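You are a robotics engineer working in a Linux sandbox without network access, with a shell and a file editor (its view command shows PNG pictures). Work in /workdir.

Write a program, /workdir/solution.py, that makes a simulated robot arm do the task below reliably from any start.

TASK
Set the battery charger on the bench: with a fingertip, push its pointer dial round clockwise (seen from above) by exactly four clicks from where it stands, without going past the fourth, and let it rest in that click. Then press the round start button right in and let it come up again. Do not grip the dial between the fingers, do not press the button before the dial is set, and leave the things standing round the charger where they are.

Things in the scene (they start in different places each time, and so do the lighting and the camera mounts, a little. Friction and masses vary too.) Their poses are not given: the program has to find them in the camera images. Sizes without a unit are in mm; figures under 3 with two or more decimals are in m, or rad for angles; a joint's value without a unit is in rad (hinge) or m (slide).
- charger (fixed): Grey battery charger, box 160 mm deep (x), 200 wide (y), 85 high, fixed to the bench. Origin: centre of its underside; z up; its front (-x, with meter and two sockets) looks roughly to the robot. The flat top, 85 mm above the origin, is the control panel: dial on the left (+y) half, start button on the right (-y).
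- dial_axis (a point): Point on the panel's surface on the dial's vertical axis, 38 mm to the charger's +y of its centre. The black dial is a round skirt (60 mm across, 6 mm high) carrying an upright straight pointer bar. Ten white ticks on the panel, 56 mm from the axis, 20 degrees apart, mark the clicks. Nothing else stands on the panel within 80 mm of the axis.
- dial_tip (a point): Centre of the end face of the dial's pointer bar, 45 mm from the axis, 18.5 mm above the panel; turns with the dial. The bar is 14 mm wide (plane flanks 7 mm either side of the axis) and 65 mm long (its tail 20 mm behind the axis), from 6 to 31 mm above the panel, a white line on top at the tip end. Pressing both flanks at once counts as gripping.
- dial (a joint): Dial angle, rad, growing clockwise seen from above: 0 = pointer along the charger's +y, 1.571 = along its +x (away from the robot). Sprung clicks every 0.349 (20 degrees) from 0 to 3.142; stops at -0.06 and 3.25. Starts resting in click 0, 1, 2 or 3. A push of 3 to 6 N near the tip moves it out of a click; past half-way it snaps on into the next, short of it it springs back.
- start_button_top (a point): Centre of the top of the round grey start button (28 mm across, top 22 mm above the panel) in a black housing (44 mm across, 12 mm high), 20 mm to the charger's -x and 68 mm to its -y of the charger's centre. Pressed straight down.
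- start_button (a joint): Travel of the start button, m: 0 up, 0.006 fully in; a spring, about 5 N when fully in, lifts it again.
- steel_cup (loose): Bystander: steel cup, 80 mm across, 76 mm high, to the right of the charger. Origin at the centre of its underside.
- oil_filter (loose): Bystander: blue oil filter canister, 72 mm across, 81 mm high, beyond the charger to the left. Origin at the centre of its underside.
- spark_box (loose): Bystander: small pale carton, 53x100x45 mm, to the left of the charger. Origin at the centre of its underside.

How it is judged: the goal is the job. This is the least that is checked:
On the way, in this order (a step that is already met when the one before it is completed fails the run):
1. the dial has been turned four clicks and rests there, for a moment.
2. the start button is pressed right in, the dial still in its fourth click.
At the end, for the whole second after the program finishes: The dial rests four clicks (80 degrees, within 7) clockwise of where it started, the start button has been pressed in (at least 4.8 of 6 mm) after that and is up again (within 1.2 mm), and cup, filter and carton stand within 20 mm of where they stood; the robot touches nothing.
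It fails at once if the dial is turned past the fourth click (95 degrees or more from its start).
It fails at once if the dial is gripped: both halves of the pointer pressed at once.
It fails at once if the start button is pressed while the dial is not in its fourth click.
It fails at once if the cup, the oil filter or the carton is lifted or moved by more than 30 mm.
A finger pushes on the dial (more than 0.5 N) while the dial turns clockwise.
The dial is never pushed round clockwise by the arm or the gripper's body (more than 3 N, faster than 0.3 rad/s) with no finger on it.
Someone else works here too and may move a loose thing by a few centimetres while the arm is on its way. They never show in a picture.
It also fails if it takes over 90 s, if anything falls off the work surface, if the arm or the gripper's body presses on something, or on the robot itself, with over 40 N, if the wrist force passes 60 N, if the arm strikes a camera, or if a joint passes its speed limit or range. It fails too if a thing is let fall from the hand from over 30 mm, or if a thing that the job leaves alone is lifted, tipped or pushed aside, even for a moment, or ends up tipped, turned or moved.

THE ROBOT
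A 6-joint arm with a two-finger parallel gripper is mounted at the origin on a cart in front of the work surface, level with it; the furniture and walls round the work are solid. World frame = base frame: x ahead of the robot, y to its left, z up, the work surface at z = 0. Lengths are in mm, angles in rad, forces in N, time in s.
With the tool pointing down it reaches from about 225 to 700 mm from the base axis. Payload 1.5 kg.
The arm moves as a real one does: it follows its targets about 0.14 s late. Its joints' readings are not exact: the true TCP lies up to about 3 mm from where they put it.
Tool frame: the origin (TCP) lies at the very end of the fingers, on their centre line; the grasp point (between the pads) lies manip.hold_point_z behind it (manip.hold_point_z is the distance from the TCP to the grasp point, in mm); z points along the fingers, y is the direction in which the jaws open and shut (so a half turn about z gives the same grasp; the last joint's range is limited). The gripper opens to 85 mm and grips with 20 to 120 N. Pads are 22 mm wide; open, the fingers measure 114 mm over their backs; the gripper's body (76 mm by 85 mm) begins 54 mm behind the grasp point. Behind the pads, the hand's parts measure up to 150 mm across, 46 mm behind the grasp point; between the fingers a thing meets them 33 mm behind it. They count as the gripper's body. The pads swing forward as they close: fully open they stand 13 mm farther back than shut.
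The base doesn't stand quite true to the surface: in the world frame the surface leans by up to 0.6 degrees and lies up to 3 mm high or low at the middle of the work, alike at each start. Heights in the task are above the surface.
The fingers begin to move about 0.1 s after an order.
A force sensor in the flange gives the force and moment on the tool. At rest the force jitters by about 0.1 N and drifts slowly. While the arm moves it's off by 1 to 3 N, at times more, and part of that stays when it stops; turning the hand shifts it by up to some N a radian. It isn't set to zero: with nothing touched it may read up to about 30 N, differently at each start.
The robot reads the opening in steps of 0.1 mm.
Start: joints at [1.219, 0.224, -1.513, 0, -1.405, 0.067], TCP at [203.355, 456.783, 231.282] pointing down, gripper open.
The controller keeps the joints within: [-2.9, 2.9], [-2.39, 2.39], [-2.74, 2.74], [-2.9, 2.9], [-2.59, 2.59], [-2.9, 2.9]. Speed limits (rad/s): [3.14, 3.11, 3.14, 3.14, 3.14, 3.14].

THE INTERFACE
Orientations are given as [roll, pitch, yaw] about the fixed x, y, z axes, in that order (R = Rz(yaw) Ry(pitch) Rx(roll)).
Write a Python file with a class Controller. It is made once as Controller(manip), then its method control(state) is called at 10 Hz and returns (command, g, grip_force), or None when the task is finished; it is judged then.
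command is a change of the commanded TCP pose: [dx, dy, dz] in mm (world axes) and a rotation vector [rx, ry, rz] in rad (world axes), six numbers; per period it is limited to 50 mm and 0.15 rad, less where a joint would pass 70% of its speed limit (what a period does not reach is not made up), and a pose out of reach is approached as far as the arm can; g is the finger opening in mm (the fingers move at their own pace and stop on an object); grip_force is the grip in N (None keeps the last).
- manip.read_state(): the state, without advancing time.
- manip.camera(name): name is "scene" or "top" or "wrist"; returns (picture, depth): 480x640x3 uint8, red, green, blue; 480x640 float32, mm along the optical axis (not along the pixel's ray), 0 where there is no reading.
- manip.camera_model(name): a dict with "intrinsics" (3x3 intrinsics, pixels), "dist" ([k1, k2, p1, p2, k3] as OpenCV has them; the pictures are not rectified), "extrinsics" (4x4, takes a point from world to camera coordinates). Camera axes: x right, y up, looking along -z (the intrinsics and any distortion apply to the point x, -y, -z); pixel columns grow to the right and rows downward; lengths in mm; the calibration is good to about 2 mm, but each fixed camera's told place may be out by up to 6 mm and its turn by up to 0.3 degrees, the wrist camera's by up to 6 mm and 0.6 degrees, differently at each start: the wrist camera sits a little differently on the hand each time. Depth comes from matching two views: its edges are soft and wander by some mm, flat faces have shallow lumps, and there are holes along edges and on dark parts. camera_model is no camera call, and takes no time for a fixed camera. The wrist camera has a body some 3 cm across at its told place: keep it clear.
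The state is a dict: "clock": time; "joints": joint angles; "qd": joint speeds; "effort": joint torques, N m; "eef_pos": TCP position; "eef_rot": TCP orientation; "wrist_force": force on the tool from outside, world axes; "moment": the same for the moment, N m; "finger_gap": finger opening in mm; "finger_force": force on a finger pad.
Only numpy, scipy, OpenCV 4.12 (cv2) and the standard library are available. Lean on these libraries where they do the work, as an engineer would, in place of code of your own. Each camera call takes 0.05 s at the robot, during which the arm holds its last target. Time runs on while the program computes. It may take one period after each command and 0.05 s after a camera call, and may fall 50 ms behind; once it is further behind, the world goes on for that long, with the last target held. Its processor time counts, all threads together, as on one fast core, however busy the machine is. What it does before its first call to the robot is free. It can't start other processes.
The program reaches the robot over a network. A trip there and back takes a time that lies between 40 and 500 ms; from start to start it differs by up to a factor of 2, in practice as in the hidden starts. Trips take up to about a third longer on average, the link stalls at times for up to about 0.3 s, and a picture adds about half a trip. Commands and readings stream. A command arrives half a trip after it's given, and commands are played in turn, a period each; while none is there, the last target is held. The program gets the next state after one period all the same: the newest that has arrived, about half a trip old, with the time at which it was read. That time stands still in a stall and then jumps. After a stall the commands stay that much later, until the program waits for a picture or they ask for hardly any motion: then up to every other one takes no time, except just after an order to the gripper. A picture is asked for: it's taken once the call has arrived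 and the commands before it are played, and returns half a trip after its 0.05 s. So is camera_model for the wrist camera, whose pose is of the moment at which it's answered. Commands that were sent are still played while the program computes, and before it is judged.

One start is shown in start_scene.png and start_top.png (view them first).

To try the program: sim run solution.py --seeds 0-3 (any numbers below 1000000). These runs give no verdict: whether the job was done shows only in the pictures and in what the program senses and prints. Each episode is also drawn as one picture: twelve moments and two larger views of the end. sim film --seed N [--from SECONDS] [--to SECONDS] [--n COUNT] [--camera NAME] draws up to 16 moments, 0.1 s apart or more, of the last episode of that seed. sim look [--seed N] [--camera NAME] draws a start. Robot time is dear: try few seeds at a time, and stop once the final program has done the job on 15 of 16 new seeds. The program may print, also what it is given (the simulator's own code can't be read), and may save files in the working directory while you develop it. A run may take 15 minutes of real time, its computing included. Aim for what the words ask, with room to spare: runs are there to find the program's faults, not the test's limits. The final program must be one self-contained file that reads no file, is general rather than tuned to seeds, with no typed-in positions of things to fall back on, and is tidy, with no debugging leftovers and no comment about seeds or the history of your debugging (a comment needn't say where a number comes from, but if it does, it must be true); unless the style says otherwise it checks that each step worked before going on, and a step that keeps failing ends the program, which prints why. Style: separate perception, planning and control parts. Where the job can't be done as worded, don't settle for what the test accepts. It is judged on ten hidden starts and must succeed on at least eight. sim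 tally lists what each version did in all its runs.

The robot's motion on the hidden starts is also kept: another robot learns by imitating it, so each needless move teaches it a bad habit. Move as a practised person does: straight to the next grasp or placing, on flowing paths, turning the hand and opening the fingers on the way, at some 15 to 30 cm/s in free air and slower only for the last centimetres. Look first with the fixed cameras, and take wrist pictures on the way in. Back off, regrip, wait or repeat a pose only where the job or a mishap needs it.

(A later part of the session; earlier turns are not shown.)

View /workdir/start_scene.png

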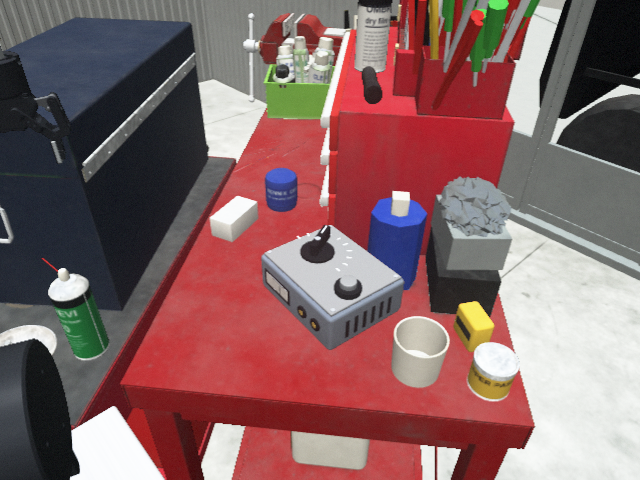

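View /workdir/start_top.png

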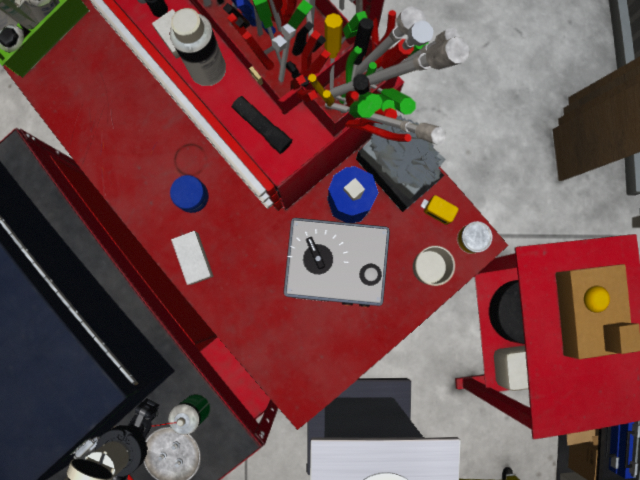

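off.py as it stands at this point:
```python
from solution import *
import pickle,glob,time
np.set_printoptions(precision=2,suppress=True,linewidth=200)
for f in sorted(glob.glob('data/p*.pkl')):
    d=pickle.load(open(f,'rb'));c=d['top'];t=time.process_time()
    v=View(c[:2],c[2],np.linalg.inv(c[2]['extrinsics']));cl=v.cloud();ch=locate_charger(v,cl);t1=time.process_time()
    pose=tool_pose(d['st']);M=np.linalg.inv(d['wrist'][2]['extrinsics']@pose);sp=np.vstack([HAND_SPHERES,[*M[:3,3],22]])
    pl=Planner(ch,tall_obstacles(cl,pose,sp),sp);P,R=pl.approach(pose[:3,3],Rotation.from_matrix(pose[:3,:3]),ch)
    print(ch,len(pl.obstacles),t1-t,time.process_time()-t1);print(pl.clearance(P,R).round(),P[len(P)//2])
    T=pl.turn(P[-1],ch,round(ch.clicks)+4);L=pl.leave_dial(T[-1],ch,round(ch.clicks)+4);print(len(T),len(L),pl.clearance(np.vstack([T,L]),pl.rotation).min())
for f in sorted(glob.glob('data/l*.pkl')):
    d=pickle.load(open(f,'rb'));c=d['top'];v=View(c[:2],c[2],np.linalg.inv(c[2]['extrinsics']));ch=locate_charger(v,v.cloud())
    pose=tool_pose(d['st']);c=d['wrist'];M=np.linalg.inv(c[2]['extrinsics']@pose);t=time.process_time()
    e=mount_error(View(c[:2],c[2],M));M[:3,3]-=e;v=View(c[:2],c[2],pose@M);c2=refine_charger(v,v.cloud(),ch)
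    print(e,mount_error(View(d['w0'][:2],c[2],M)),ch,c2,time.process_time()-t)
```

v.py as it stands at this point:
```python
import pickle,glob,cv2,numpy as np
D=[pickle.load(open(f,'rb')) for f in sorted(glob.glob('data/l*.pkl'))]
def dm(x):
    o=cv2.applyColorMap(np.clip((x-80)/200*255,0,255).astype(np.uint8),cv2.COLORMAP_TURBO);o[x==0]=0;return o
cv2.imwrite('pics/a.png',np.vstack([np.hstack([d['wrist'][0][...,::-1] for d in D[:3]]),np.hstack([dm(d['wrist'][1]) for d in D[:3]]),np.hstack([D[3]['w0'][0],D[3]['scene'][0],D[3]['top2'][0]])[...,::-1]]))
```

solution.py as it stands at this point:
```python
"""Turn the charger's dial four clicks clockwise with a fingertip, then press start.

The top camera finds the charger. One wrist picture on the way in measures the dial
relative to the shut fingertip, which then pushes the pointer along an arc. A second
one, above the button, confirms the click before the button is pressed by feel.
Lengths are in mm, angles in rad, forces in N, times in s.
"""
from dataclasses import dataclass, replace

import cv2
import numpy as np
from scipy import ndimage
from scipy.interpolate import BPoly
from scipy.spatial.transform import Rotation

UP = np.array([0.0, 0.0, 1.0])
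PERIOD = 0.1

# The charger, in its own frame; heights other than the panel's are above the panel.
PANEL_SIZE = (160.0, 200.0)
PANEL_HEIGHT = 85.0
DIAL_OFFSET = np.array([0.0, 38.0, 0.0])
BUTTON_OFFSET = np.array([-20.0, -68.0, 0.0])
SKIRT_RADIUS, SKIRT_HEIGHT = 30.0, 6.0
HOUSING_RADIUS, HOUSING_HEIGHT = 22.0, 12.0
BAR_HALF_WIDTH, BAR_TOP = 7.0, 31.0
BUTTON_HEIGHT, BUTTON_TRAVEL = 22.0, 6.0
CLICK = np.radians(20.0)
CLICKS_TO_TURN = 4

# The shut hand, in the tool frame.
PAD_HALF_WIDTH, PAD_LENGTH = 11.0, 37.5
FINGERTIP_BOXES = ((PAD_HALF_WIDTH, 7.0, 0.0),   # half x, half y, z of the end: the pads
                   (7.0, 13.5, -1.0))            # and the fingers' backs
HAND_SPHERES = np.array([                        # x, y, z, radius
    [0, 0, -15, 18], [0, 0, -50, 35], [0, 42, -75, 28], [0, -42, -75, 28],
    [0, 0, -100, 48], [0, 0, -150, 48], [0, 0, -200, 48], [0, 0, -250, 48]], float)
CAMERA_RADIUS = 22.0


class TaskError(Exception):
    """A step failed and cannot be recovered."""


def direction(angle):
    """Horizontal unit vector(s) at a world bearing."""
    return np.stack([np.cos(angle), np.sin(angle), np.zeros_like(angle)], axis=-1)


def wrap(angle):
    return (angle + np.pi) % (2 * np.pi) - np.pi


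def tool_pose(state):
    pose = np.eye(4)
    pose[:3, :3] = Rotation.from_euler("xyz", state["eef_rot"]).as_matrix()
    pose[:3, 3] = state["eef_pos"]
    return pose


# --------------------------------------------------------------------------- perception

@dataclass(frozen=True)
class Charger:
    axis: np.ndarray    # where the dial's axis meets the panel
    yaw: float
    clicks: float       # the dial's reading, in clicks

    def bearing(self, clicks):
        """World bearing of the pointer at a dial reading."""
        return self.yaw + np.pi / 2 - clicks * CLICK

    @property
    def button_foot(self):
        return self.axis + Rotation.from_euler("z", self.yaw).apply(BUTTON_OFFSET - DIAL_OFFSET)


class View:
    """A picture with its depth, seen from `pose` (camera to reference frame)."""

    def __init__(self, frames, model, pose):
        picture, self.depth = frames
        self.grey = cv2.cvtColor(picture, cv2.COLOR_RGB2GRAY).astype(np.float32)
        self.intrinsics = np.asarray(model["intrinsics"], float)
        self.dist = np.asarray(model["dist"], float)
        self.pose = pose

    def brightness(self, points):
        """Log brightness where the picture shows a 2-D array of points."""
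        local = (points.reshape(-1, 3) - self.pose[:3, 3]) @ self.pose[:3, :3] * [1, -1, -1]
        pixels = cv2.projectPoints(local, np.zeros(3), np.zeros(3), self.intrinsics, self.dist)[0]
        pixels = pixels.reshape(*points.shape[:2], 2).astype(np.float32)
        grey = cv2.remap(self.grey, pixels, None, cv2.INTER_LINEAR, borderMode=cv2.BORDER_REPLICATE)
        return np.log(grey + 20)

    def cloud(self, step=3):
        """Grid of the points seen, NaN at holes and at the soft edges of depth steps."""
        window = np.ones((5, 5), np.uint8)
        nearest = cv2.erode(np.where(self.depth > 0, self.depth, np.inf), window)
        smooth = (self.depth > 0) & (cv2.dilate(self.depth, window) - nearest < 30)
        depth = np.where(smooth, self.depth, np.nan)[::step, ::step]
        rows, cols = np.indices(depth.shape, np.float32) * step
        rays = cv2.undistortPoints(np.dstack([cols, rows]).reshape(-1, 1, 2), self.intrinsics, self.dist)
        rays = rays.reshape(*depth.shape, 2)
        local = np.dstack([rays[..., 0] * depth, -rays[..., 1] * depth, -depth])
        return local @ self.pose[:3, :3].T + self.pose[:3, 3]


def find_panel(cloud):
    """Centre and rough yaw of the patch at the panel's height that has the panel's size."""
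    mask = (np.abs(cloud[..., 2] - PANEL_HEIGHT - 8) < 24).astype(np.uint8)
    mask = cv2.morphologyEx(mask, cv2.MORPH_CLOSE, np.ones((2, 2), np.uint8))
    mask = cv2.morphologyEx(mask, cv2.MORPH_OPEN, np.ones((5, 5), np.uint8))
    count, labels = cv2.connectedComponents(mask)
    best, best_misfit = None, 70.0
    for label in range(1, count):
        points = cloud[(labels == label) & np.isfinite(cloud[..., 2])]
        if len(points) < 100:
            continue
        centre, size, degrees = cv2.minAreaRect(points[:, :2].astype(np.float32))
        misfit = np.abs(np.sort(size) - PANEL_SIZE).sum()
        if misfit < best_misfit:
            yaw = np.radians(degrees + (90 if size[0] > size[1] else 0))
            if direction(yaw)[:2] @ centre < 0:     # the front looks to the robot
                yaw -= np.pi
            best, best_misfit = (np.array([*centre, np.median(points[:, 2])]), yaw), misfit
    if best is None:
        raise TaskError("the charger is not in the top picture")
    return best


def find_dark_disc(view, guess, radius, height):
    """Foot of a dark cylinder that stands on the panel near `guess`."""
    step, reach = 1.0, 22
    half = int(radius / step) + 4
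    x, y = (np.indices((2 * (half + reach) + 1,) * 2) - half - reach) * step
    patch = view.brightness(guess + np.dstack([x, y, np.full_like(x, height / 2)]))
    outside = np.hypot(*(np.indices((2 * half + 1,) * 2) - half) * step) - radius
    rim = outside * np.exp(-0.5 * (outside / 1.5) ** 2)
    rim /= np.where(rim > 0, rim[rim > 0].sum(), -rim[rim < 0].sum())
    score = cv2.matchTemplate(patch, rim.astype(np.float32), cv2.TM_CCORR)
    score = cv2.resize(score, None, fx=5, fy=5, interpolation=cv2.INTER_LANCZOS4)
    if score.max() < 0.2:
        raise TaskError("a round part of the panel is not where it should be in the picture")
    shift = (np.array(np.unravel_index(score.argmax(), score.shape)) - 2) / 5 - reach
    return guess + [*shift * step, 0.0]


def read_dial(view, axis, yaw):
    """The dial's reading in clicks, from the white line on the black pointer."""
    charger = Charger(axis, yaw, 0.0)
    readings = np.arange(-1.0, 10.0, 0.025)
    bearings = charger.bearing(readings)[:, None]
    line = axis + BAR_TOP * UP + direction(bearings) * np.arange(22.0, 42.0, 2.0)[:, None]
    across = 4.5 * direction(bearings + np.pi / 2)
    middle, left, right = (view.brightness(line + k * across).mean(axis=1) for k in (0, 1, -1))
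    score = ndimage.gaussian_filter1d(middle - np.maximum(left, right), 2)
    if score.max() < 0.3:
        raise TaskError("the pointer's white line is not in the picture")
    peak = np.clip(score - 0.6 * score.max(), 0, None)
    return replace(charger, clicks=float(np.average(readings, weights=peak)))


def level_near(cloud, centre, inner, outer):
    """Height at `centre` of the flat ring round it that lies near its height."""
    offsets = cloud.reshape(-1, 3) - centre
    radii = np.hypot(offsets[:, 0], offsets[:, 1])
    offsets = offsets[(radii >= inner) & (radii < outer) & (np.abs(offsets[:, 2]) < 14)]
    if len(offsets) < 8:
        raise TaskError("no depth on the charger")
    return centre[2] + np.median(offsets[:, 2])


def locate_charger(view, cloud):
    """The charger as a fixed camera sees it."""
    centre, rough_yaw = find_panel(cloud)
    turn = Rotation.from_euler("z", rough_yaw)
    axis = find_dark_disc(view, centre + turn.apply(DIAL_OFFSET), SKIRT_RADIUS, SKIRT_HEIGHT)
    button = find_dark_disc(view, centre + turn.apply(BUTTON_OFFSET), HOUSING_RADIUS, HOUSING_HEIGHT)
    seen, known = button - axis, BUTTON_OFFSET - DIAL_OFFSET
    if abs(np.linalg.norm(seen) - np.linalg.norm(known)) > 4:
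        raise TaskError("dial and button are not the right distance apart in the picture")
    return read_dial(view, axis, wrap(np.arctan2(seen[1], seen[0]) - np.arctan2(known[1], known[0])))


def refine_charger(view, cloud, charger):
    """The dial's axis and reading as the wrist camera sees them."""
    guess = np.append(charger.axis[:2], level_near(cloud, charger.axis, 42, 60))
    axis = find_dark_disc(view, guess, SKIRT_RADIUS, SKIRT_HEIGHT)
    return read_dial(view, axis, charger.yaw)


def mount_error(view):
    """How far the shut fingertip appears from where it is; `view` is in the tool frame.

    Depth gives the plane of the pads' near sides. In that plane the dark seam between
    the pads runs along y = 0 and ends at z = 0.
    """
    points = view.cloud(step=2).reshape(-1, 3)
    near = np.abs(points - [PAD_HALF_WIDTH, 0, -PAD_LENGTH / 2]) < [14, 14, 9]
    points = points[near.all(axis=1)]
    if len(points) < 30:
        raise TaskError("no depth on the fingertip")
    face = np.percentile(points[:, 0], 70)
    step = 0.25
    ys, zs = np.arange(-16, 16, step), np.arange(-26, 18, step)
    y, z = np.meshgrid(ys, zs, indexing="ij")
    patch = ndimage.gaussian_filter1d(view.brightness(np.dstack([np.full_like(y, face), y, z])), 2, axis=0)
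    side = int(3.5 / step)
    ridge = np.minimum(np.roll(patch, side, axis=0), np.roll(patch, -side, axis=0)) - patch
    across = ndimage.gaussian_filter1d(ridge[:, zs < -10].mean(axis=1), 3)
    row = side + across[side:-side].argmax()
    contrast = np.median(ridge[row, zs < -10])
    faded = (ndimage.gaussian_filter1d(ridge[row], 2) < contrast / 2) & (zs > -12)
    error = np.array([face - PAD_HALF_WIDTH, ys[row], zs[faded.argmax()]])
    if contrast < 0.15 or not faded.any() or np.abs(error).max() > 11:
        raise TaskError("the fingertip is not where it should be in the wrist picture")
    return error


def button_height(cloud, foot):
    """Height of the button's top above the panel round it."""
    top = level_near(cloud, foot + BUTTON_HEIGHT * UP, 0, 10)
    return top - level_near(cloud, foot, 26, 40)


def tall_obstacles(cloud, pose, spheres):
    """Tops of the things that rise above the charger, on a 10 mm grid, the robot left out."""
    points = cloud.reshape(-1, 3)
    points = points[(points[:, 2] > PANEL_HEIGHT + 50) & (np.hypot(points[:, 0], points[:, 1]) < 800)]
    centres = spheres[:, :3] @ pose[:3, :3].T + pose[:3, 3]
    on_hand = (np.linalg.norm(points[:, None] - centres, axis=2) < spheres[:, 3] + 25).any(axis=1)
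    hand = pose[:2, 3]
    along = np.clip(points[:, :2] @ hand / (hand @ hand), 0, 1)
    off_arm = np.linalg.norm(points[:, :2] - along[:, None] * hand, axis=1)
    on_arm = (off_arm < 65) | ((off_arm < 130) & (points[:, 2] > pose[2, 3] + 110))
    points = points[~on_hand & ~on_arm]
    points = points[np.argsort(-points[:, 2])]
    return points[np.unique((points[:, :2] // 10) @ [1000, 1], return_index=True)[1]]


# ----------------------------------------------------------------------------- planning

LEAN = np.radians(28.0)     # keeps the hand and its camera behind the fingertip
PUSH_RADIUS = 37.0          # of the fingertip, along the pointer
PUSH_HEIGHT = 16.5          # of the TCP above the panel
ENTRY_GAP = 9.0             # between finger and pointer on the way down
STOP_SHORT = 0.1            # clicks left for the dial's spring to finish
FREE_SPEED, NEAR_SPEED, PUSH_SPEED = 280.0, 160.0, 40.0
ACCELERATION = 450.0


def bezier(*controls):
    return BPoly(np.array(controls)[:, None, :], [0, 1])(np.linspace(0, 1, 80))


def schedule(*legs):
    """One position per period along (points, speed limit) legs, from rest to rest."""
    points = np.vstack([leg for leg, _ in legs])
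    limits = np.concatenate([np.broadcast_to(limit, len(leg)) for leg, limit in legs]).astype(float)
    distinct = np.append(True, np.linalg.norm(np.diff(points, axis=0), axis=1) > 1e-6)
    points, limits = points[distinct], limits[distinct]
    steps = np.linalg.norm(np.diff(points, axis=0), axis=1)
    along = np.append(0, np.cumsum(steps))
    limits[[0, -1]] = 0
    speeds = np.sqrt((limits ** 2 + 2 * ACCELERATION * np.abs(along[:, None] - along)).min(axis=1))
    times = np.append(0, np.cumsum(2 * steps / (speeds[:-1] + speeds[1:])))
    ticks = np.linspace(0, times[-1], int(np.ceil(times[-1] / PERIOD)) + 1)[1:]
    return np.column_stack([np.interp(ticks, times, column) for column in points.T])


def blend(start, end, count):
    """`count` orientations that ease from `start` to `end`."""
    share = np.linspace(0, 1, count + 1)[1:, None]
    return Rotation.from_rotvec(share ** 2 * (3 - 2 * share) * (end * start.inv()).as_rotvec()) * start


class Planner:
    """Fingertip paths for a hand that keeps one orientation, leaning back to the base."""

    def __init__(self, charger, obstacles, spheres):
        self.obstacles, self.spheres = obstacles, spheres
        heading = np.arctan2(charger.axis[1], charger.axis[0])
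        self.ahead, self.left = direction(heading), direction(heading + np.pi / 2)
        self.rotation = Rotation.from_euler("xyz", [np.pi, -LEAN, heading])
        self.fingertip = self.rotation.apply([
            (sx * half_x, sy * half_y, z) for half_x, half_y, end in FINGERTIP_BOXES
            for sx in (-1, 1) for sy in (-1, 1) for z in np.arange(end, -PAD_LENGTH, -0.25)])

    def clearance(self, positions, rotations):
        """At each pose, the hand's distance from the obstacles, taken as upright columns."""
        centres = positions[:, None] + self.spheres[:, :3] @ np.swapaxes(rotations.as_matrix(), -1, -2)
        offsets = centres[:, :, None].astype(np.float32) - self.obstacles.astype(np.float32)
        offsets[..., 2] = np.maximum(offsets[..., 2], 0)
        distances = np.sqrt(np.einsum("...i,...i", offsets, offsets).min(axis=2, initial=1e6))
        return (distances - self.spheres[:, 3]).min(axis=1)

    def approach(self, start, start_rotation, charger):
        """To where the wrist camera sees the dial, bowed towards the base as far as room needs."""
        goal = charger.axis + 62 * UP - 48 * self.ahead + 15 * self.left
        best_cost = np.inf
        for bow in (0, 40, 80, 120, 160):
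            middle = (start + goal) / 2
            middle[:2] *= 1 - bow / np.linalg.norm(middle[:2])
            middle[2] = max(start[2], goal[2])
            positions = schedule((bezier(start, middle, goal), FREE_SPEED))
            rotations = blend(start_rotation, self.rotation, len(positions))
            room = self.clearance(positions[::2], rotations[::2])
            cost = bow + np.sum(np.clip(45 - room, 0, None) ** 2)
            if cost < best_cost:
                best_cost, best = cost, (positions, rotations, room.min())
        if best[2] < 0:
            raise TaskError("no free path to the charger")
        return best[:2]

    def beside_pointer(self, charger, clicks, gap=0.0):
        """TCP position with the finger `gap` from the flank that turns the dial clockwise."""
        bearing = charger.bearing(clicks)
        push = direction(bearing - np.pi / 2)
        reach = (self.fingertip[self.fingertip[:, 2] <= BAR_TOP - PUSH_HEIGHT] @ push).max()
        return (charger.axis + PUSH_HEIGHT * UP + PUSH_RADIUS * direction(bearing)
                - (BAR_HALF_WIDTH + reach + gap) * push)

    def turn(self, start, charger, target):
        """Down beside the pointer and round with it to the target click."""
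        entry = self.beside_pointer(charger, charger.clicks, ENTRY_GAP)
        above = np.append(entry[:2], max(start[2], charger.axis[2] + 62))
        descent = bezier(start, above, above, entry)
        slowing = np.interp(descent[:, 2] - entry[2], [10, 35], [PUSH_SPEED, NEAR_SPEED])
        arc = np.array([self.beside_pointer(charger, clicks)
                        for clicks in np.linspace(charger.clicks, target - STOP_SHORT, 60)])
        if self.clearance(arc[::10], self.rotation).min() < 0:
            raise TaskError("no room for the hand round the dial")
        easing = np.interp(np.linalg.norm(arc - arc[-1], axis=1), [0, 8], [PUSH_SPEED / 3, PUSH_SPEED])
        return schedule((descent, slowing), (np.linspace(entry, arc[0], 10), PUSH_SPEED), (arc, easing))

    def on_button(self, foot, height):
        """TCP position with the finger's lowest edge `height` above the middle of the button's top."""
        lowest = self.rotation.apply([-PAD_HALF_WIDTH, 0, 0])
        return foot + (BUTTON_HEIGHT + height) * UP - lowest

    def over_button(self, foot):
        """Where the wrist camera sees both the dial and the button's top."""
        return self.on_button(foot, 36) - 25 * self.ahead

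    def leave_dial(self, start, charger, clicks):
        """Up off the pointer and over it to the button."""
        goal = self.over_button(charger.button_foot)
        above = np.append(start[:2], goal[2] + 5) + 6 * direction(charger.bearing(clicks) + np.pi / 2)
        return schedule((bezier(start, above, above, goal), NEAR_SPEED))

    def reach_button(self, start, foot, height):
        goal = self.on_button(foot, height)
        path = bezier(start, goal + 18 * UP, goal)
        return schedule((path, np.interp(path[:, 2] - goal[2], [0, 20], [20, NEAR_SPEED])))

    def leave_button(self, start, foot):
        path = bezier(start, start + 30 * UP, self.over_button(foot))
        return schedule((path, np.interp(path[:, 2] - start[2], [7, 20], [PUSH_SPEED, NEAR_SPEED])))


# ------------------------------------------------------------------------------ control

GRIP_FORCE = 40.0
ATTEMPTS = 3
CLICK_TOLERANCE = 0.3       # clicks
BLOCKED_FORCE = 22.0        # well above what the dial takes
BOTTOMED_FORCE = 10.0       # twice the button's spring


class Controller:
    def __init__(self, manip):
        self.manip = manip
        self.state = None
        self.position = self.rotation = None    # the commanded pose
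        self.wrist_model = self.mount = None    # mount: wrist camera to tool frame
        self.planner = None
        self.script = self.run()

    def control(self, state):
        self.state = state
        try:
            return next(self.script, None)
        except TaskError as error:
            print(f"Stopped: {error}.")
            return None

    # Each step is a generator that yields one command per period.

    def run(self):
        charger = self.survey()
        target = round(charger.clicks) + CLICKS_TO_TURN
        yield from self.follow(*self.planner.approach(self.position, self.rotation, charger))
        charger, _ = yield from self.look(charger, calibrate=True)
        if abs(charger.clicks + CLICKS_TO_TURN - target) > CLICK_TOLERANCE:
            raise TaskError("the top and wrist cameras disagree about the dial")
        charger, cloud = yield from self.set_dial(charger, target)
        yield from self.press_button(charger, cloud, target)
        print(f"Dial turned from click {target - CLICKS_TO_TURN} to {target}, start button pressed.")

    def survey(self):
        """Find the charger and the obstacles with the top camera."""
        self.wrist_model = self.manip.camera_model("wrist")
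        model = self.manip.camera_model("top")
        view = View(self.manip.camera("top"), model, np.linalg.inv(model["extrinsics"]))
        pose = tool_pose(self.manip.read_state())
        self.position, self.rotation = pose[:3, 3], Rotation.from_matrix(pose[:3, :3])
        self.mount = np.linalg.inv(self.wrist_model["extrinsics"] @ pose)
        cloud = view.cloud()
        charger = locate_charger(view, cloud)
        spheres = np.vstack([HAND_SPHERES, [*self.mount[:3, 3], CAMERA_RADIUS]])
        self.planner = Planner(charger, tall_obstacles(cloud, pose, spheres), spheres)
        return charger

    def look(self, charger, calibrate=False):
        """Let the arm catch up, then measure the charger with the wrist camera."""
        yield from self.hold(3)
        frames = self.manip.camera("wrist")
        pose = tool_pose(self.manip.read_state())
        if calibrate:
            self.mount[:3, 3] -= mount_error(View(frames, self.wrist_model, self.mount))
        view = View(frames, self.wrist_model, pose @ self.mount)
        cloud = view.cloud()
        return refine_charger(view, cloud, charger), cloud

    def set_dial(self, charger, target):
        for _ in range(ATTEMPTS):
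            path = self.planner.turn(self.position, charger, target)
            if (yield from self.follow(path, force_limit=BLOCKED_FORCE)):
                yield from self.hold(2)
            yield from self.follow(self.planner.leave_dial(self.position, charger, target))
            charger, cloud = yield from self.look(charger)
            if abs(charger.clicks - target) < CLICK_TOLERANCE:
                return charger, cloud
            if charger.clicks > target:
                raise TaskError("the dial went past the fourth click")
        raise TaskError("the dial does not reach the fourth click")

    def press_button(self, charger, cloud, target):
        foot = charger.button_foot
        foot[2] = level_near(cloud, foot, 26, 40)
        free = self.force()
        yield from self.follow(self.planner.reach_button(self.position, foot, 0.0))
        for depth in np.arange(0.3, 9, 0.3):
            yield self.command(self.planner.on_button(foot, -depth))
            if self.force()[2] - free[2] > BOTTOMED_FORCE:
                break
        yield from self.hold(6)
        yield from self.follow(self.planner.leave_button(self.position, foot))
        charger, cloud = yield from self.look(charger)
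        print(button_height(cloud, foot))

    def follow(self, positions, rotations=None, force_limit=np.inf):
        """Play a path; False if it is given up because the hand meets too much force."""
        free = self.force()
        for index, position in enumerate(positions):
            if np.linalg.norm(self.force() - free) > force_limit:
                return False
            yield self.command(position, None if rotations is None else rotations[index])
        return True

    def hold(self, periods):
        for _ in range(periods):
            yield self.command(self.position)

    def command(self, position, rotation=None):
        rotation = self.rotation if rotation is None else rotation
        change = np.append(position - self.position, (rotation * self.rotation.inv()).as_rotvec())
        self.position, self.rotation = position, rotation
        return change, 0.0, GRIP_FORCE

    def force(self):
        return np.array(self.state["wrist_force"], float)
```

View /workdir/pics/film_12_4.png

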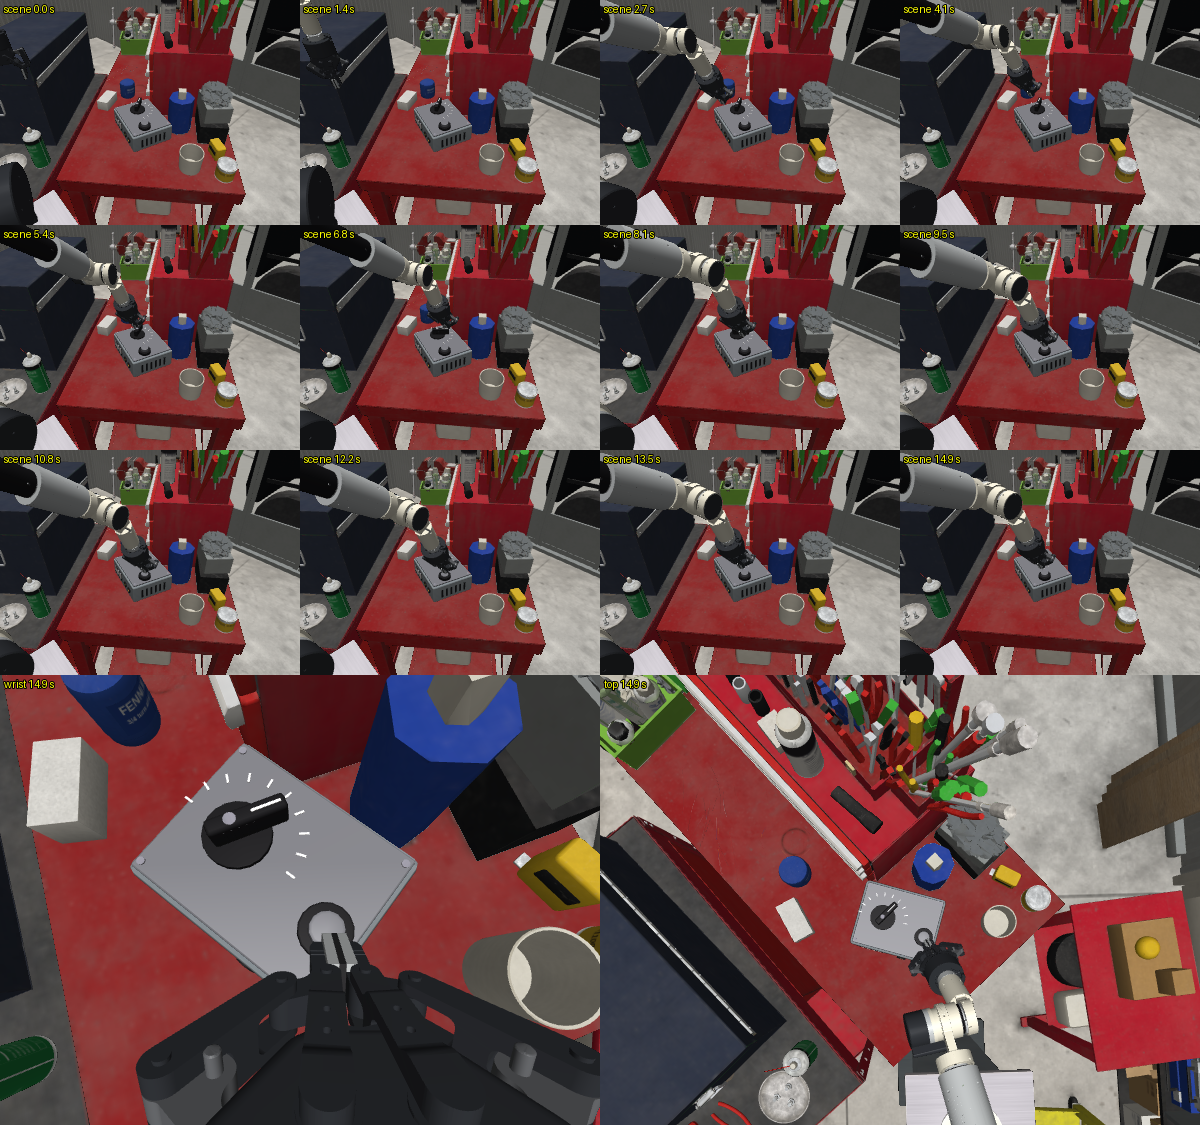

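```bash
cd /workdir; cat > ed.py <<'E'
s=open('solution.py').read()
def rep(a,b):
    global s
    assert s.count(a)==1,a
    s=s.replace(a,b)
rep("PAD_HALF_WIDTH, PAD_LENGTH = 11.0, 37.5\n","PAD_HALF_WIDTH, PAD_LENGTH = 11.0, 37.5\nSEAM_END = -3.0                                  # z where the seam between the pads is seen to end\n")
rep("runs along y = 0 and ends at z = 0.","runs along y = 0 and ends at SEAM_END.")
rep("np.arange(-26, 18, step)","np.arange(-28, 14, step)")
rep("ridge[:, zs < -10]","ridge[:, zs < -13]");rep("ridge[row, zs < -10]","ridge[row, zs < -13]");rep("(zs > -12)","(zs > -15)")
rep("zs[faded.argmax()]])","zs[faded.argmax()] - SEAM_END])")
rep("PUSH_HEIGHT = 16.5 ","PUSH_HEIGHT = 17.0 ")
rep("FREE_SPEED, NEAR_SPEED, PUSH_SPEED = 280.0, 160.0, 40.0","FREE_SPEED, NEAR_SPEED, ENTRY_SPEED = 280.0, 180.0, 40.0\nPUSH_SPEED, PRESS_SPEED = 28.0, 15.0")
rep('''    distinct = np.append(True, np.linalg.norm(np.diff(points, axis=0), axis=1) > 1e-6)
    points, limits = points[distinct], limits[distinct]
    steps = np.linalg.norm(np.diff(points, axis=0), axis=1)
    along = np.append(0, np.cumsum(steps))
    limits[[0, -1]] = 0
''','''    lengths = np.append(0, np.cumsum(np.linalg.norm(np.diff(points, axis=0), axis=1)))
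    along = lengths[-1] * (1 - np.cos(np.linspace(0, np.pi, 160))) / 2
    limits = np.interp(along, lengths, limits)
    limits[[0, -1]] = 0
''')
rep("2 * steps / (speeds","2 * np.diff(along) / (speeds")
rep("    return np.column_stack([np.interp(ticks, times, column) for column in points.T])","    reached = np.interp(ticks, times, along)\n    return np.column_stack([np.interp(reached, lengths, column) for column in points.T])")
rep("[10, 35], [PUSH_SPEED, NEAR_SPEED]","[6, 35], [ENTRY_SPEED, NEAR_SPEED]")
rep("[0, 8], [PUSH_SPEED / 3, PUSH_SPEED]","[0, 6], [PUSH_SPEED / 2, PUSH_SPEED]")
rep("36) - 25 * self.ahead","36) - 28 * self.ahead")
rep('''        above = np.append(start[:2], goal[2] + 5) + 6 * direction(charger.bearing(clicks) + np.pi / 2)
        return schedule((bezier(start, above, above, goal), NEAR_SPEED))
''','''        clear = start + 9 * direction(charger.bearing(clicks) + np.pi / 2)
        above = np.append(clear[:2], goal[2] + 8)
        return schedule((bezier(start, clear + 12 * UP, above, above, goal), NEAR_SPEED))
''')
a=s.index("    def reach_button");b=s.index("    def leave_button")
s=s[:a]+'''    def press(self, start, foot, depth):
        """Onto the button and straight down to `depth` below its top."""
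        touch = self.on_button(foot, 1.0)
        descent = bezier(start, touch + 20 * UP, touch)
        slowing = np.interp(descent[:, 2] - touch[2], [0, 22], [PRESS_SPEED, NEAR_SPEED])
        return schedule((descent, slowing), (np.linspace(touch, self.on_button(foot, -depth), 5), PRESS_SPEED))

'''+s[b:]
rep("[7, 20], [PUSH_SPEED, NEAR_SPEED]","[7, 20], [ENTRY_SPEED, NEAR_SPEED]")
a=s.index("GRIP_FORCE = 40.0");b=s.index("    def follow")
s=s[:a]+'''GRIP_FORCE = 40.0
ATTEMPTS = 3
CLICK_TOLERANCE = 0.3       # clicks
BLOCKED_FORCE = 32.0        # well above what the dial takes
BOTTOMED_FORCE = 9.0        # well above the button's spring
OVERTRAVEL = 2.2            # ordered past the button's stop, which the arm's give turns into force
FEEDBACK_PERIODS = 12       # longest wait for the reading that answers a command


def retry(measure):
    """The result of a measurement, with new pictures if it fails."""
    for _ in range(ATTEMPTS - 1):
        try:
            return measure()
        except TaskError as error:
            print(f"Looking again: {error}.")
    return measure()


class Controller:
    """Runs the job as a script: each step is a generator that yields one command per period."""

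    def __init__(self, manip):
        self.manip = manip
        self.state = None
        self.position = self.rotation = None    # the commanded pose
        self.wrist_model = self.mount = None    # mount: wrist camera to tool frame
        self.planner = None
        self.script = self.run()

    def control(self, state):
        self.state = state
        try:
            return next(self.script, None)
        except TaskError as error:
            print(f"Stopped: {error}.")
            return None

    def run(self):
        charger = retry(self.survey)
        yield from self.follow(*self.planner.approach(self.position, self.rotation, charger))
        charger, _ = yield from self.look(charger, calibrate=True)
        first = round(charger.clicks)
        if abs(charger.clicks - first) > CLICK_TOLERANCE:
            raise TaskError("the dial is not seen resting in a click")
        target = first + CLICKS_TO_TURN
        charger, cloud = yield from self.set_dial(charger, target)
        foot = charger.button_foot
        foot[2] = panel_level(cloud, foot)
        yield from self.press_button(foot)
        charger, cloud = yield from self.look(charger)
        if abs(charger.clicks - target) > CLICK_TOLERANCE:
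            raise TaskError("the dial has left its click")
        if button_height(cloud, foot) < BUTTON_HEIGHT - BUTTON_TRAVEL / 3:
            raise TaskError("the start button has not come up again")
        print(f"Dial turned from click {first} to {target}; start button pressed and up again.")

    def survey(self):
        """Find the charger and the obstacles with the top camera."""
        self.wrist_model = self.manip.camera_model("wrist")
        model = self.manip.camera_model("top")
        view = View(self.manip.camera("top"), model, np.linalg.inv(model["extrinsics"]))
        pose = tool_pose(self.manip.read_state())
        self.position, self.rotation = pose[:3, 3], Rotation.from_matrix(pose[:3, :3])
        self.mount = np.linalg.inv(self.wrist_model["extrinsics"] @ pose)
        cloud = view.cloud()
        charger = locate_charger(view, cloud)
        spheres = np.vstack([HAND_SPHERES, [*self.mount[:3, 3], CAMERA_RADIUS]])
        self.planner = Planner(charger, tall_obstacles(cloud, pose, spheres), spheres)
        return charger

    def look(self, charger, calibrate=False):
        """Let the arm catch up, then measure the charger with the wrist camera."""
        def measure():
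            frames = self.manip.camera("wrist")
            pose = tool_pose(self.manip.read_state())
            if calibrate:
                self.mount[:3, 3] -= mount_error(View(frames, self.wrist_model, self.mount))
            view = View(frames, self.wrist_model, pose @ self.mount)
            cloud = view.cloud()
            return refine_charger(view, cloud, charger), cloud

        yield from self.hold(2)
        return retry(measure)

    def set_dial(self, charger, target):
        """Push the pointer to the target click and confirm it from above the button."""
        for _ in range(ATTEMPTS):
            path = self.planner.turn(self.position, charger, target)
            if (yield from self.follow(path, force_limit=BLOCKED_FORCE)):
                yield from self.hold(1)
            yield from self.follow(self.planner.leave_dial(self.position, charger, target))
            charger, cloud = yield from self.look(charger)
            if abs(charger.clicks - target) < CLICK_TOLERANCE:
                return charger, cloud
            if charger.clicks > target:
                raise TaskError("the dial went past the fourth click")
            print(f"The dial is {target - charger.clicks:.1f} clicks short.")
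        raise TaskError("the dial does not reach the fourth click")

    def press_button(self, foot):
        """Press until the button's stop is felt, then lift off."""
        free = self.force()
        path = self.planner.press(self.position, foot, BUTTON_TRAVEL + OVERTRAVEL)
        yield from self.follow(path, force_limit=BLOCKED_FORCE)
        bottomed = yield from self.feel_stop(free)
        for _ in range(ATTEMPTS):
            if not bottomed:
                yield self.command(self.position - 1.5 * UP)
                bottomed = yield from self.feel_stop(free)
        yield from self.follow(self.planner.leave_button(self.position, foot))
        if not bottomed:
            raise TaskError("the start button's stop was not felt")

    def feel_stop(self, free):
        """Hold until the upward force shows the button right in; False if it does not."""
        for _ in range(FEEDBACK_PERIODS):
            yield self.command(self.position)
            if self.force()[2] - free[2] > BOTTOMED_FORCE:
                return True
        return False

'''+s[b:]
rep('''def button_height(cloud, foot):''','''def panel_level(cloud, foot):
    """Height of the panel round the button's housing."""
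    return level_near(cloud, foot, HOUSING_RADIUS + 4, HOUSING_RADIUS + 18)


def button_height(cloud, foot):''')
rep('''    top = level_near(cloud, foot + BUTTON_HEIGHT * UP, 0, 10)
    return top - level_near(cloud, foot, 26, 40)''','''    return level_near(cloud, foot + BUTTON_HEIGHT * UP, 0, 10) - panel_level(cloud, foot)''')
open('solution.py','w').write(s)
E
python3 ed.py; cat >> log_tail.py <<'E'
_me=mount_error
def mount_error(v):
    e=_me(v);print('mount',e.round(2));return e
_bh=button_height
def button_height(*a):
    e=_bh(*a);print('button',e.round(2));return e
E
python3 off.py | tail -4 | cut -c1-60; rm data/r*; cat solution.py log_tail.py > dev.py; sim run dev.py --seeds 5-8
cat > plot.py <<'E'
import pickle,glob,numpy as np,cv2,sys
sys.path.insert(0,'.')
from solution import *
rows=[]
for f in sorted(glob.glob('data/r*.pkl')):
    L,K=pickle.load(open(f,'rb'));i=K[0][0];j=K[1][0];ch=Charger(*K[0][1:]);F=L[:,7:]-L[i+1,7:]
    pl=Planner(ch,np.zeros((0,3)),HAND_SPHERES)
    # dial reading the finger would impose, from measured poses
    cs=np.arange(-2,10,.01);best=[]
    for p in L[i:j,4:7]:
        tip=pl.fingertip+p-ch.axis;tip=tip[tip[:,2]<=31]
        if len(tip)==0: best.append(np.nan);continue
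        n=direction(ch.bearing(cs)-np.pi/2);g=(tip@n.T).max(0)+7
        k=np.where((g[:-1]>0)&(g[1:]<=0))[0];best.append(cs[k[0]] if len(k) else np.nan)
    best=np.array(best);Fn=np.linalg.norm(F[i:j],axis=1)
    Fz=L[j:,9]-L[j+1,9];z=L[j:,6]-K[1][1][2]
    print(f,'yaw %.0f start %.2f imposed max %.2f minz %.1f  Fdial %.1f | Fz %.1f zmin %.1f z@7N %.1f'%(np.degrees(ch.yaw),ch.clicks,np.nanmax(best)-round(ch.clicks),(L[i:j,6]-ch.axis[2]).min(),Fn.max(),Fz.max(),z.min(),z[(Fz>7).argmax()]))
    im=np.full((220,900,3),255,np.uint8)
    for c in range(5): cv2.line(im,(100+c*150,0),(100+c*150,220),(200,200,200))
    pts=[(int(100+(b-round(ch.clicks))*150),int(210-x*10)) for b,x in zip(best,Fn) if np.isfinite(b)]
    cv2.polylines(im,[np.array(pts)],False,(0,0,255));[cv2.circle(im,p,2,(0,0,0)) for p in pts];rows.append(im)
if len(rows)%2: rows.append(rows[0]*0)
cv2.imwrite('pics/a.png',np.vstack([np.hstack(rows[k:k+2]) for k in range(0,len(rows),2)]))
E
python3 plot.py
```

View /workdir/pics/a.png

```text
[-0.75  1.25 -2.75] [ 0.17  0.   -0.25] Charger(axis=array([
[-5.65  1.75  0.5 ] [ 0.03  0.   -0.25] Charger(axis=array([
[3.07 2.5  1.75] [ 0.06 -0.25  0.  ] Charger(axis=array([517
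[0.43 0.75 3.5 ] [-0.11  0.    0.25] Charger(axis=array([534
seed 5: ran (13.72 s, 0.05 s of it while the program computed)
  peaks (forces smoothed over 0.04 s; joint_speed as a share of its limit): {'wrist_N': 16.65, 'joint_speed': 0.2}
  printed:
    mount [3.  2.5 2. ]
    look 24 3.05 [517.8 146.4  85. ] 2.99
    look 77 8.72 [517.6 146.4  84.4] 7.04
    look 105 11.93 [518.  145.8  84.9] 7.04
    button 22.02
    Dial turned from click 3 to 7; start button pressed and up again.
seed 6: ran (13.45 s, 0.06 s of it while the program computed)
  peaks (forces smoothed over 0.04 s; joint_speed as a share of its limit): {'wrist_N': 17.54, 'joint_speed': 0.2}
  printed:
    mount [-0.93  2.75 -5.  ]
    look 23 2.83 [533.4 174.6  83.8] 1.01
    look 76 8.5 [531.2 174.6  83.9] 5.05
    look 104 11.7 [531.8 174.4  84.6] 5.04
    button 22.13
    Dial turned from click 1 to 5; start button pressed and up again.
seed 7: ran (13.33 s, 0.06 s of it while the program computed)
  peaks (forces smoothed over 0.04 s; joint_speed as a share of its limit): {'wrist_N': 18.29, 'joint_speed': 0.21}
  printed:
    mount [-1.35 -0.75 -1.25]
    look 22 2.62 [516.4 254.5  83.9] 0.99
    look 76 8.41 [514.2 254.9  83.4] 5.0
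    look 104 11.37 [515.  254.9  84.1] 5.01
    button 22.26
    Dial turned from click 1 to 5; start button pressed and up again.
seed 8: ran (13.24 s, 0.21 s of it while the program computed)
  peaks (forces smoothed over 0.04 s; joint_speed as a share of its limit): {'wrist_N': 17.35, 'joint_speed': 0.23}
  printed:
    mount [-2.41 -1.25 -2.25]
    look 21 2.67 [484.5 266.2  85.1] 3.0
    look 74 8.41 [482.9 266.2  83.6] 7.01
    look 102 11.53 [482.7 265.8  84.5] 7.01
    button 22.28
    Dial turned from click 3 to 7; start button pressed and up again.
seed 5 drawn, picture: /workdir/pics/film_16_5.png
seed 6 drawn, picture: /workdir/pics/film_16_6.png
seed 7 drawn, picture: /workdir/pics/film_16_7.png
seed 8 drawn, picture: /workdir/pics/film_16_8.png
4 run
data/r484_266.pkl yaw 11 start 3.00 imposed max 3.92 minz 14.7  Fdial 18.3 | Fz 10.8 zmin 22.4 z@7N 22.5
data/r516_254.pkl yaw -11 start 0.99 imposed max 3.88 minz 15.1  Fdial 18.5 | Fz 9.9 zmin 22.7 z@7N 22.7
data/r517_146.pkl yaw -9 start 2.99 imposed max 3.92 minz 14.8  Fdial 17.6 | Fz 10.5 zmin 21.8 z@7N 21.8
data/r533_174.pkl yaw -5 start 1.01 imposed max 3.85 minz 15.3  Fdial 18.6 | Fz 10.5 zmin 22.1 z@7N 22.1
```

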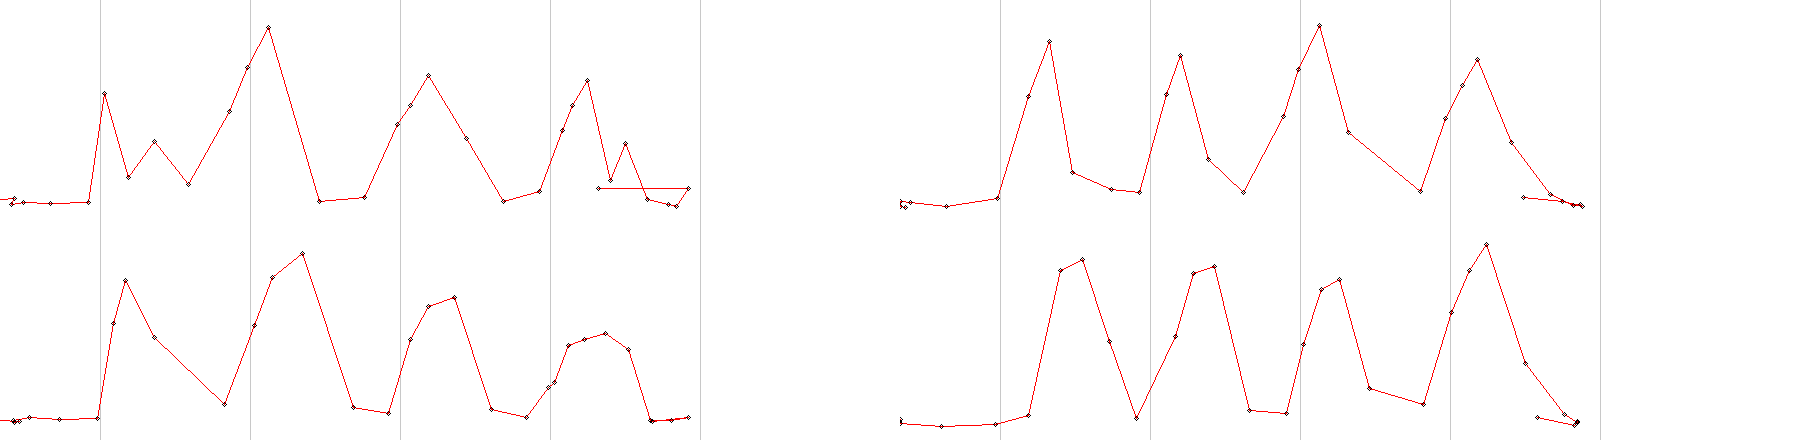

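```bash
cd /workdir; cat > dec.py <<'E'
import pickle,glob,numpy as np
from solution import *
np.set_printoptions(precision=1,suppress=True,linewidth=200,threshold=99999)
for f in sorted(glob.glob('data/r*.pkl'))[1:4:2]:
    L,K=pickle.load(open(f,'rb'));i=K[0][0];j=K[1][0];ch=Charger(*K[0][1:]);F=L[:,7:]-L[i+1,7:]
    pl=Planner(ch,np.zeros((0,3)),HAND_SPHERES);cs=np.arange(-2,10,.01);print(f,'click, rcontact, Fn Fu Fz')
    for p,ff in zip(L[i:j,4:7],F[i:j]):
        tip=pl.fingertip+p-ch.axis;tip=tip[tip[:,2]<=31]
        if len(tip)==0 or np.linalg.norm(ff)<4: continue
        n=direction(ch.bearing(cs)-np.pi/2);g=(tip@n.T).max(0)+7
        k=np.where((g[:-1]>0)&(g[1:]<=0))[0][0];u=direction(ch.bearing(cs[k]));c=tip[(tip@n[k]).argmax()]
        print('%.2f'%cs[k],np.array([c@u,c[2],-ff@n[k],ff@u,ff[2]]))
    print(np.c_[L[j:,0],L[j:,3]-K[1][1][2],L[j:,6]-K[1][1][2],L[j:,7:]-L[j+1,7:]][4:])
E
python3 dec.py
```

```text
data/r516_254.pkl click, rcontact, Fn Fu Fz
1.19 [36.2 20.9  7.5 -7.9  3. ]
1.33 [ 36.7  20.4  11.5 -10.4   6.7]
2.11 [41.  21.4  8.5 -7.1  3.5]
2.20 [41.4 21.2 11.3 -9.5  4.4]
2.39 [42.2 20.9  4.3 -0.4 -2.5]
2.89 [24.7 30.9  6.7 -6.1  2. ]
2.99 [25.2 30.8 10.1 -9.2  3.6]
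3.13 [ 25.8  31.   12.9 -12.3   5. ]
3.32 [26.8 30.8  5.3 -5.2  2. ]
3.97 [31.1 31.   6.3 -6.4  1.6]
4.08 [32.2 30.8  8.8 -8.6  1.9]
4.18 [ 33.   30.9  10.6 -10.4   2.1]
4.41 [34.8 30.8  5.3 -4.   1.4]
[[ 9.2 36.6 62.6  0.7 -0.   0.6]
 [ 9.2 32.  58.6 -0.6 -0.3 -0.7]
 [ 9.3 29.6 53.3  0.4 -0.5  0.2]
 [ 9.4 28.1 44.8 -0.7 -0.7  0.1]
 [ 9.5 26.7 37.8  0.1  0.9 -0.1]
 [ 9.6 25.3 33.3 -0.3  0.5  0.7]
 [ 9.7 23.9 31.4 -0.7 -0.4  0.1]
 [ 9.8 22.5 30.5 -0.4 -0.4  0.5]
 [ 9.9 21.1 29.6 -0.2 -0.3  0.6]
 [10.  20.  28.8 -1.7 -0.5  1.8]
 [10.1 20.  27.3 -1.   0.1  2.3]
 [10.2 20.  25.7  0.7  1.1  2.9]
 [10.3 20.  24.1  1.9  1.1  4. ]
 [10.4 20.  22.8  3.5  2.   5.2]
 [10.5 22.2 22.7  1.3  1.6  9.9]
 [10.6 26.2 22.7  1.5  1.5  9.7]
 [10.7 31.6 22.7  1.7  1.4  9.8]
 [10.8 40.9 22.7  1.5  1.8  9.8]
 [10.9 52.3 22.7  1.5  1.5  9.8]
 [11.  59.6 23.1  5.4  1.5  4.4]
 [11.1 63.2 26.1  2.8  1.   1. ]
 [11.2 64.2 34.8 -1.5 -0.3 -0.2]
 [11.3 64.2 47.6  0.9  0.1  0.7]
 [11.4 64.2 50.7 -0.1  1.  -0.5]
 [11.4 64.2 50.7 -0.1  1.  -0.5]]
data/r533_174.pkl click, rcontact, Fn Fu Fz
1.40 [33.6 20.8 10.7 -9.8  6.7]
1.55 [34.2 20.3 13.3 -9.6  4.6]
1.73 [35.  20.   6.2 -6.1 -1.5]
2.17 [37.8 21.4  7.1 -5.1  3.4]
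2.29 [38.1 21.1 10.8 -9.6  5.9]
2.43 [ 38.8  20.8  12.8 -10.    1.3]
3.02 [42.3 22.   6.1 -5.5  2.5]
3.14 [42.8 21.7 10.2 -8.4  4.5]
3.26 [43.7 21.4 11.9 -9.2  0.2]
3.46 [23.7 30.9  4.  -1.  -0.9]
4.01 [27.  31.   7.5 -8.5  2.9]
4.13 [ 27.8  30.8  11.2 -10.9   3.4]
4.24 [ 28.3  30.9  12.6 -13.1   3.9]
4.50 [29.8 30.8  4.4 -4.9  1.2]
[[ 9.3 36.  63.4  0.4 -0.6  0.6]
 [ 9.4 31.3 60.5 -0.1 -0.9 -0.4]
 [ 9.5 29.  54.7 -0.3 -0.3 -0.4]
 [ 9.6 27.5 46.4 -0.2 -0.5  0.2]
 [ 9.7 26.1 37.9 -0.  -0.6 -0.9]
 [ 9.8 24.7 33.1 -0.2 -0.5 -0.1]
 [ 9.9 23.4 30.5 -0.6  0.2 -0.1]
 [10.  22.  29.7 -0.6 -0.1 -0.5]
 [10.1 20.6 29.  -0.9  0.1  0.4]
 [10.2 19.4 28.  -2.1 -1.1  1.8]
 [10.3 19.4 26.9 -2.  -1.2  2.2]
 [10.4 19.4 25.2 -0.7 -0.4  3.1]
 [10.5 19.4 23.9  1.2  0.7  4. ]
 [10.5 19.4 23.9  1.2  0.7  4. ]
 [10.7 21.6 22.1  0.3  0.4 10.4]
 [10.8 25.6 22.1  0.2  0.2 10.4]
 [10.9 31.  22.1  0.2  0.1 10.3]
 [11.  40.3 22.1  0.2  0.1 10.5]
 [11.1 51.7 22.1  0.4  0.3 10.3]
 [11.2 59.  22.5  5.5 -0.6  4.3]
 [11.3 62.6 24.3  3.4 -1.1  3.2]
 [11.4 63.6 30.2 -0.8 -0.  -2.1]
 [11.5 63.6 45.1  0.5 -0.5  0.5]
 [11.6 63.6 55.7 -0.2 -1.   0.3]
 [11.7 63.6 61.1  0.6 -0.5  0.1]]
```

```bash
cd /workdir; cat > ed.py <<'E'
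s=open('solution.py').read()
def rep(a,b):
    global s
    assert s.count(a)==1,a
    s=s.replace(a,b)
rep("OVERTRAVEL = 2.2","OVERTRAVEL = 3.2")
rep("self.hold(2)","self.hold(3)")
rep('''        yield from self.follow(self.planner.leave_button(self.position, foot))
        if not bottomed:
            raise TaskError("the start button's stop was not felt")
''','''        depth = self.planner.on_button(foot, 0.0)[2] - self.state["eef_pos"][2]
        yield from self.follow(self.planner.leave_button(self.position, foot))
        if not bottomed or depth < BUTTON_TRAVEL / 2:
            raise TaskError("the start button was not felt to go right in")
''')
open('solution.py','w').write(s)
E
python3 ed.py; rm data/r*; cat solution.py log_tail.py > dev.py; cp dev.py dev2.py; cat >> dev2.py <<'E'
_t=Planner.turn;_n=[0]
def _turn(s,a,c,t):
    _n[0]+=1
    return _t(s,a,c,t-(0.8 if _n[0]==1 else 0))
Planner.turn=_turn
OVERTRAVEL=0.0
E
sim run dev2.py --seeds 9; rm data/r*; sim run dev.py --seeds 10-13; python3 plot.py
```

```text
seed 9: ran (18.76 s, 0.27 s of it while the program computed)
  peaks (forces smoothed over 0.04 s; joint_speed as a share of its limit): {'wrist_N': 20.84, 'joint_speed': 0.19}
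  printed:
    mount [-1.03  3.25 -1.75]
    look 24 2.91 [530.7 165.9  85.9] -0.04
    look 74 8.26 [530.3 165.9  85.5] 3.01
    The dial is 1.0 clicks short.
    look 118 12.91 [530.3 165.9  85.4] 4.03
    look 157 17.09 [530.9 165.7  86. ] 4.03
    button 22.02
    Dial turned from click 0 to 4; start button pressed and up again.
seed 9 drawn, picture: /workdir/pics/film_17_9.png
1 run
seed 10: ran (13.13 s, 0.15 s of it while the program computed)
  peaks (forces smoothed over 0.04 s; joint_speed as a share of its limit): {'wrist_N': 15.74, 'joint_speed': 0.23}
  printed:
    mount [-4.6  -2.75  2.5 ]
    look 21 2.54 [469.9 256.4  84.6] 0.99
    look 74 8.2 [468.7 256.2  85.1] 5.04
    look 103 11.45 [469.1 256.4  85.4] 5.05
    button 22.09
    Dial turned from click 1 to 5; start button pressed and up again.
seed 11: ran (13.67 s, 0.08 s of it while the program computed)
  peaks (forces smoothed over 0.04 s; joint_speed as a share of its limit): {'wrist_N': 16.64, 'joint_speed': 0.2}
  printed:
    mount [-6.13  2.5   2.25]
    look 24 2.81 [528.  208.6  85.3] 1.96
    look 79 8.71 [528.  209.2  84.1] 6.0
    look 108 11.96 [528.2 209.   84.3] 6.0
    button 22.27
    Dial turned from click 2 to 6; start button pressed and up again.
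seed 12: ran (13.33 s, 0.07 s of it while the program computed)
  peaks (forces smoothed over 0.04 s; joint_speed as a share of its limit): {'wrist_N': 19.68, 'joint_speed': 0.21}
  printed:
    mount [ 0.86  0.5  -4.  ]
    look 23 2.69 [474.8 161.8  84.5] 3.0
    look 76 8.45 [474.2 162.6  84.8] 7.04
    look 105 11.66 [474.4 162.6  85.1] 7.03
    button 21.99
    Dial turned from click 3 to 7; start button pressed and up again.
seed 13: ran (15.52 s, 0.15 s of it while the program computed)
  peaks (forces smoothed over 0.04 s; joint_speed as a share of its limit): {'wrist_N': 18.22, 'joint_speed': 0.21}
  printed:
    mount [-0.82  3.75 -3.25]
    look 23 2.95 [509.7 234.4  86.7] 2.97
    look 76 8.73 [509.7 233.6  86. ] 7.03
    look 119 13.51 [510.3 233.8  86.6] 7.04
    button 22.05
    Dial turned from click 3 to 7; start button pressed and up again.
seed 10 drawn, picture: /workdir/pics/film_21_10.png
seed 11 drawn, picture: /workdir/pics/film_21_11.png
seed 12 drawn, picture: /workdir/pics/film_21_12.png
seed 13 drawn, picture: /workdir/pics/film_21_13.png
4 run
data/r469_256.pkl yaw 14 start 0.99 imposed max 3.81 minz 14.8  Fdial 16.6 | Fz 12.7 zmin 20.9 z@7N 20.9
data/r474_161.pkl yaw 18 start 3.00 imposed max 3.90 minz 15.1  Fdial 15.8 | Fz 18.6 zmin 21.0 z@7N 21.0
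data/r509_234.pkl yaw 7 start 2.97 imposed max 3.80 minz 14.5  Fdial 17.7 | Fz 16.2 zmin 19.8 z@7N 19.8
data/r527_208.pkl yaw -12 start 1.96 imposed max 3.83 minz 14.8  Fdial 15.7 | Fz 11.8 zmin 22.0 z@7N 22.1
```

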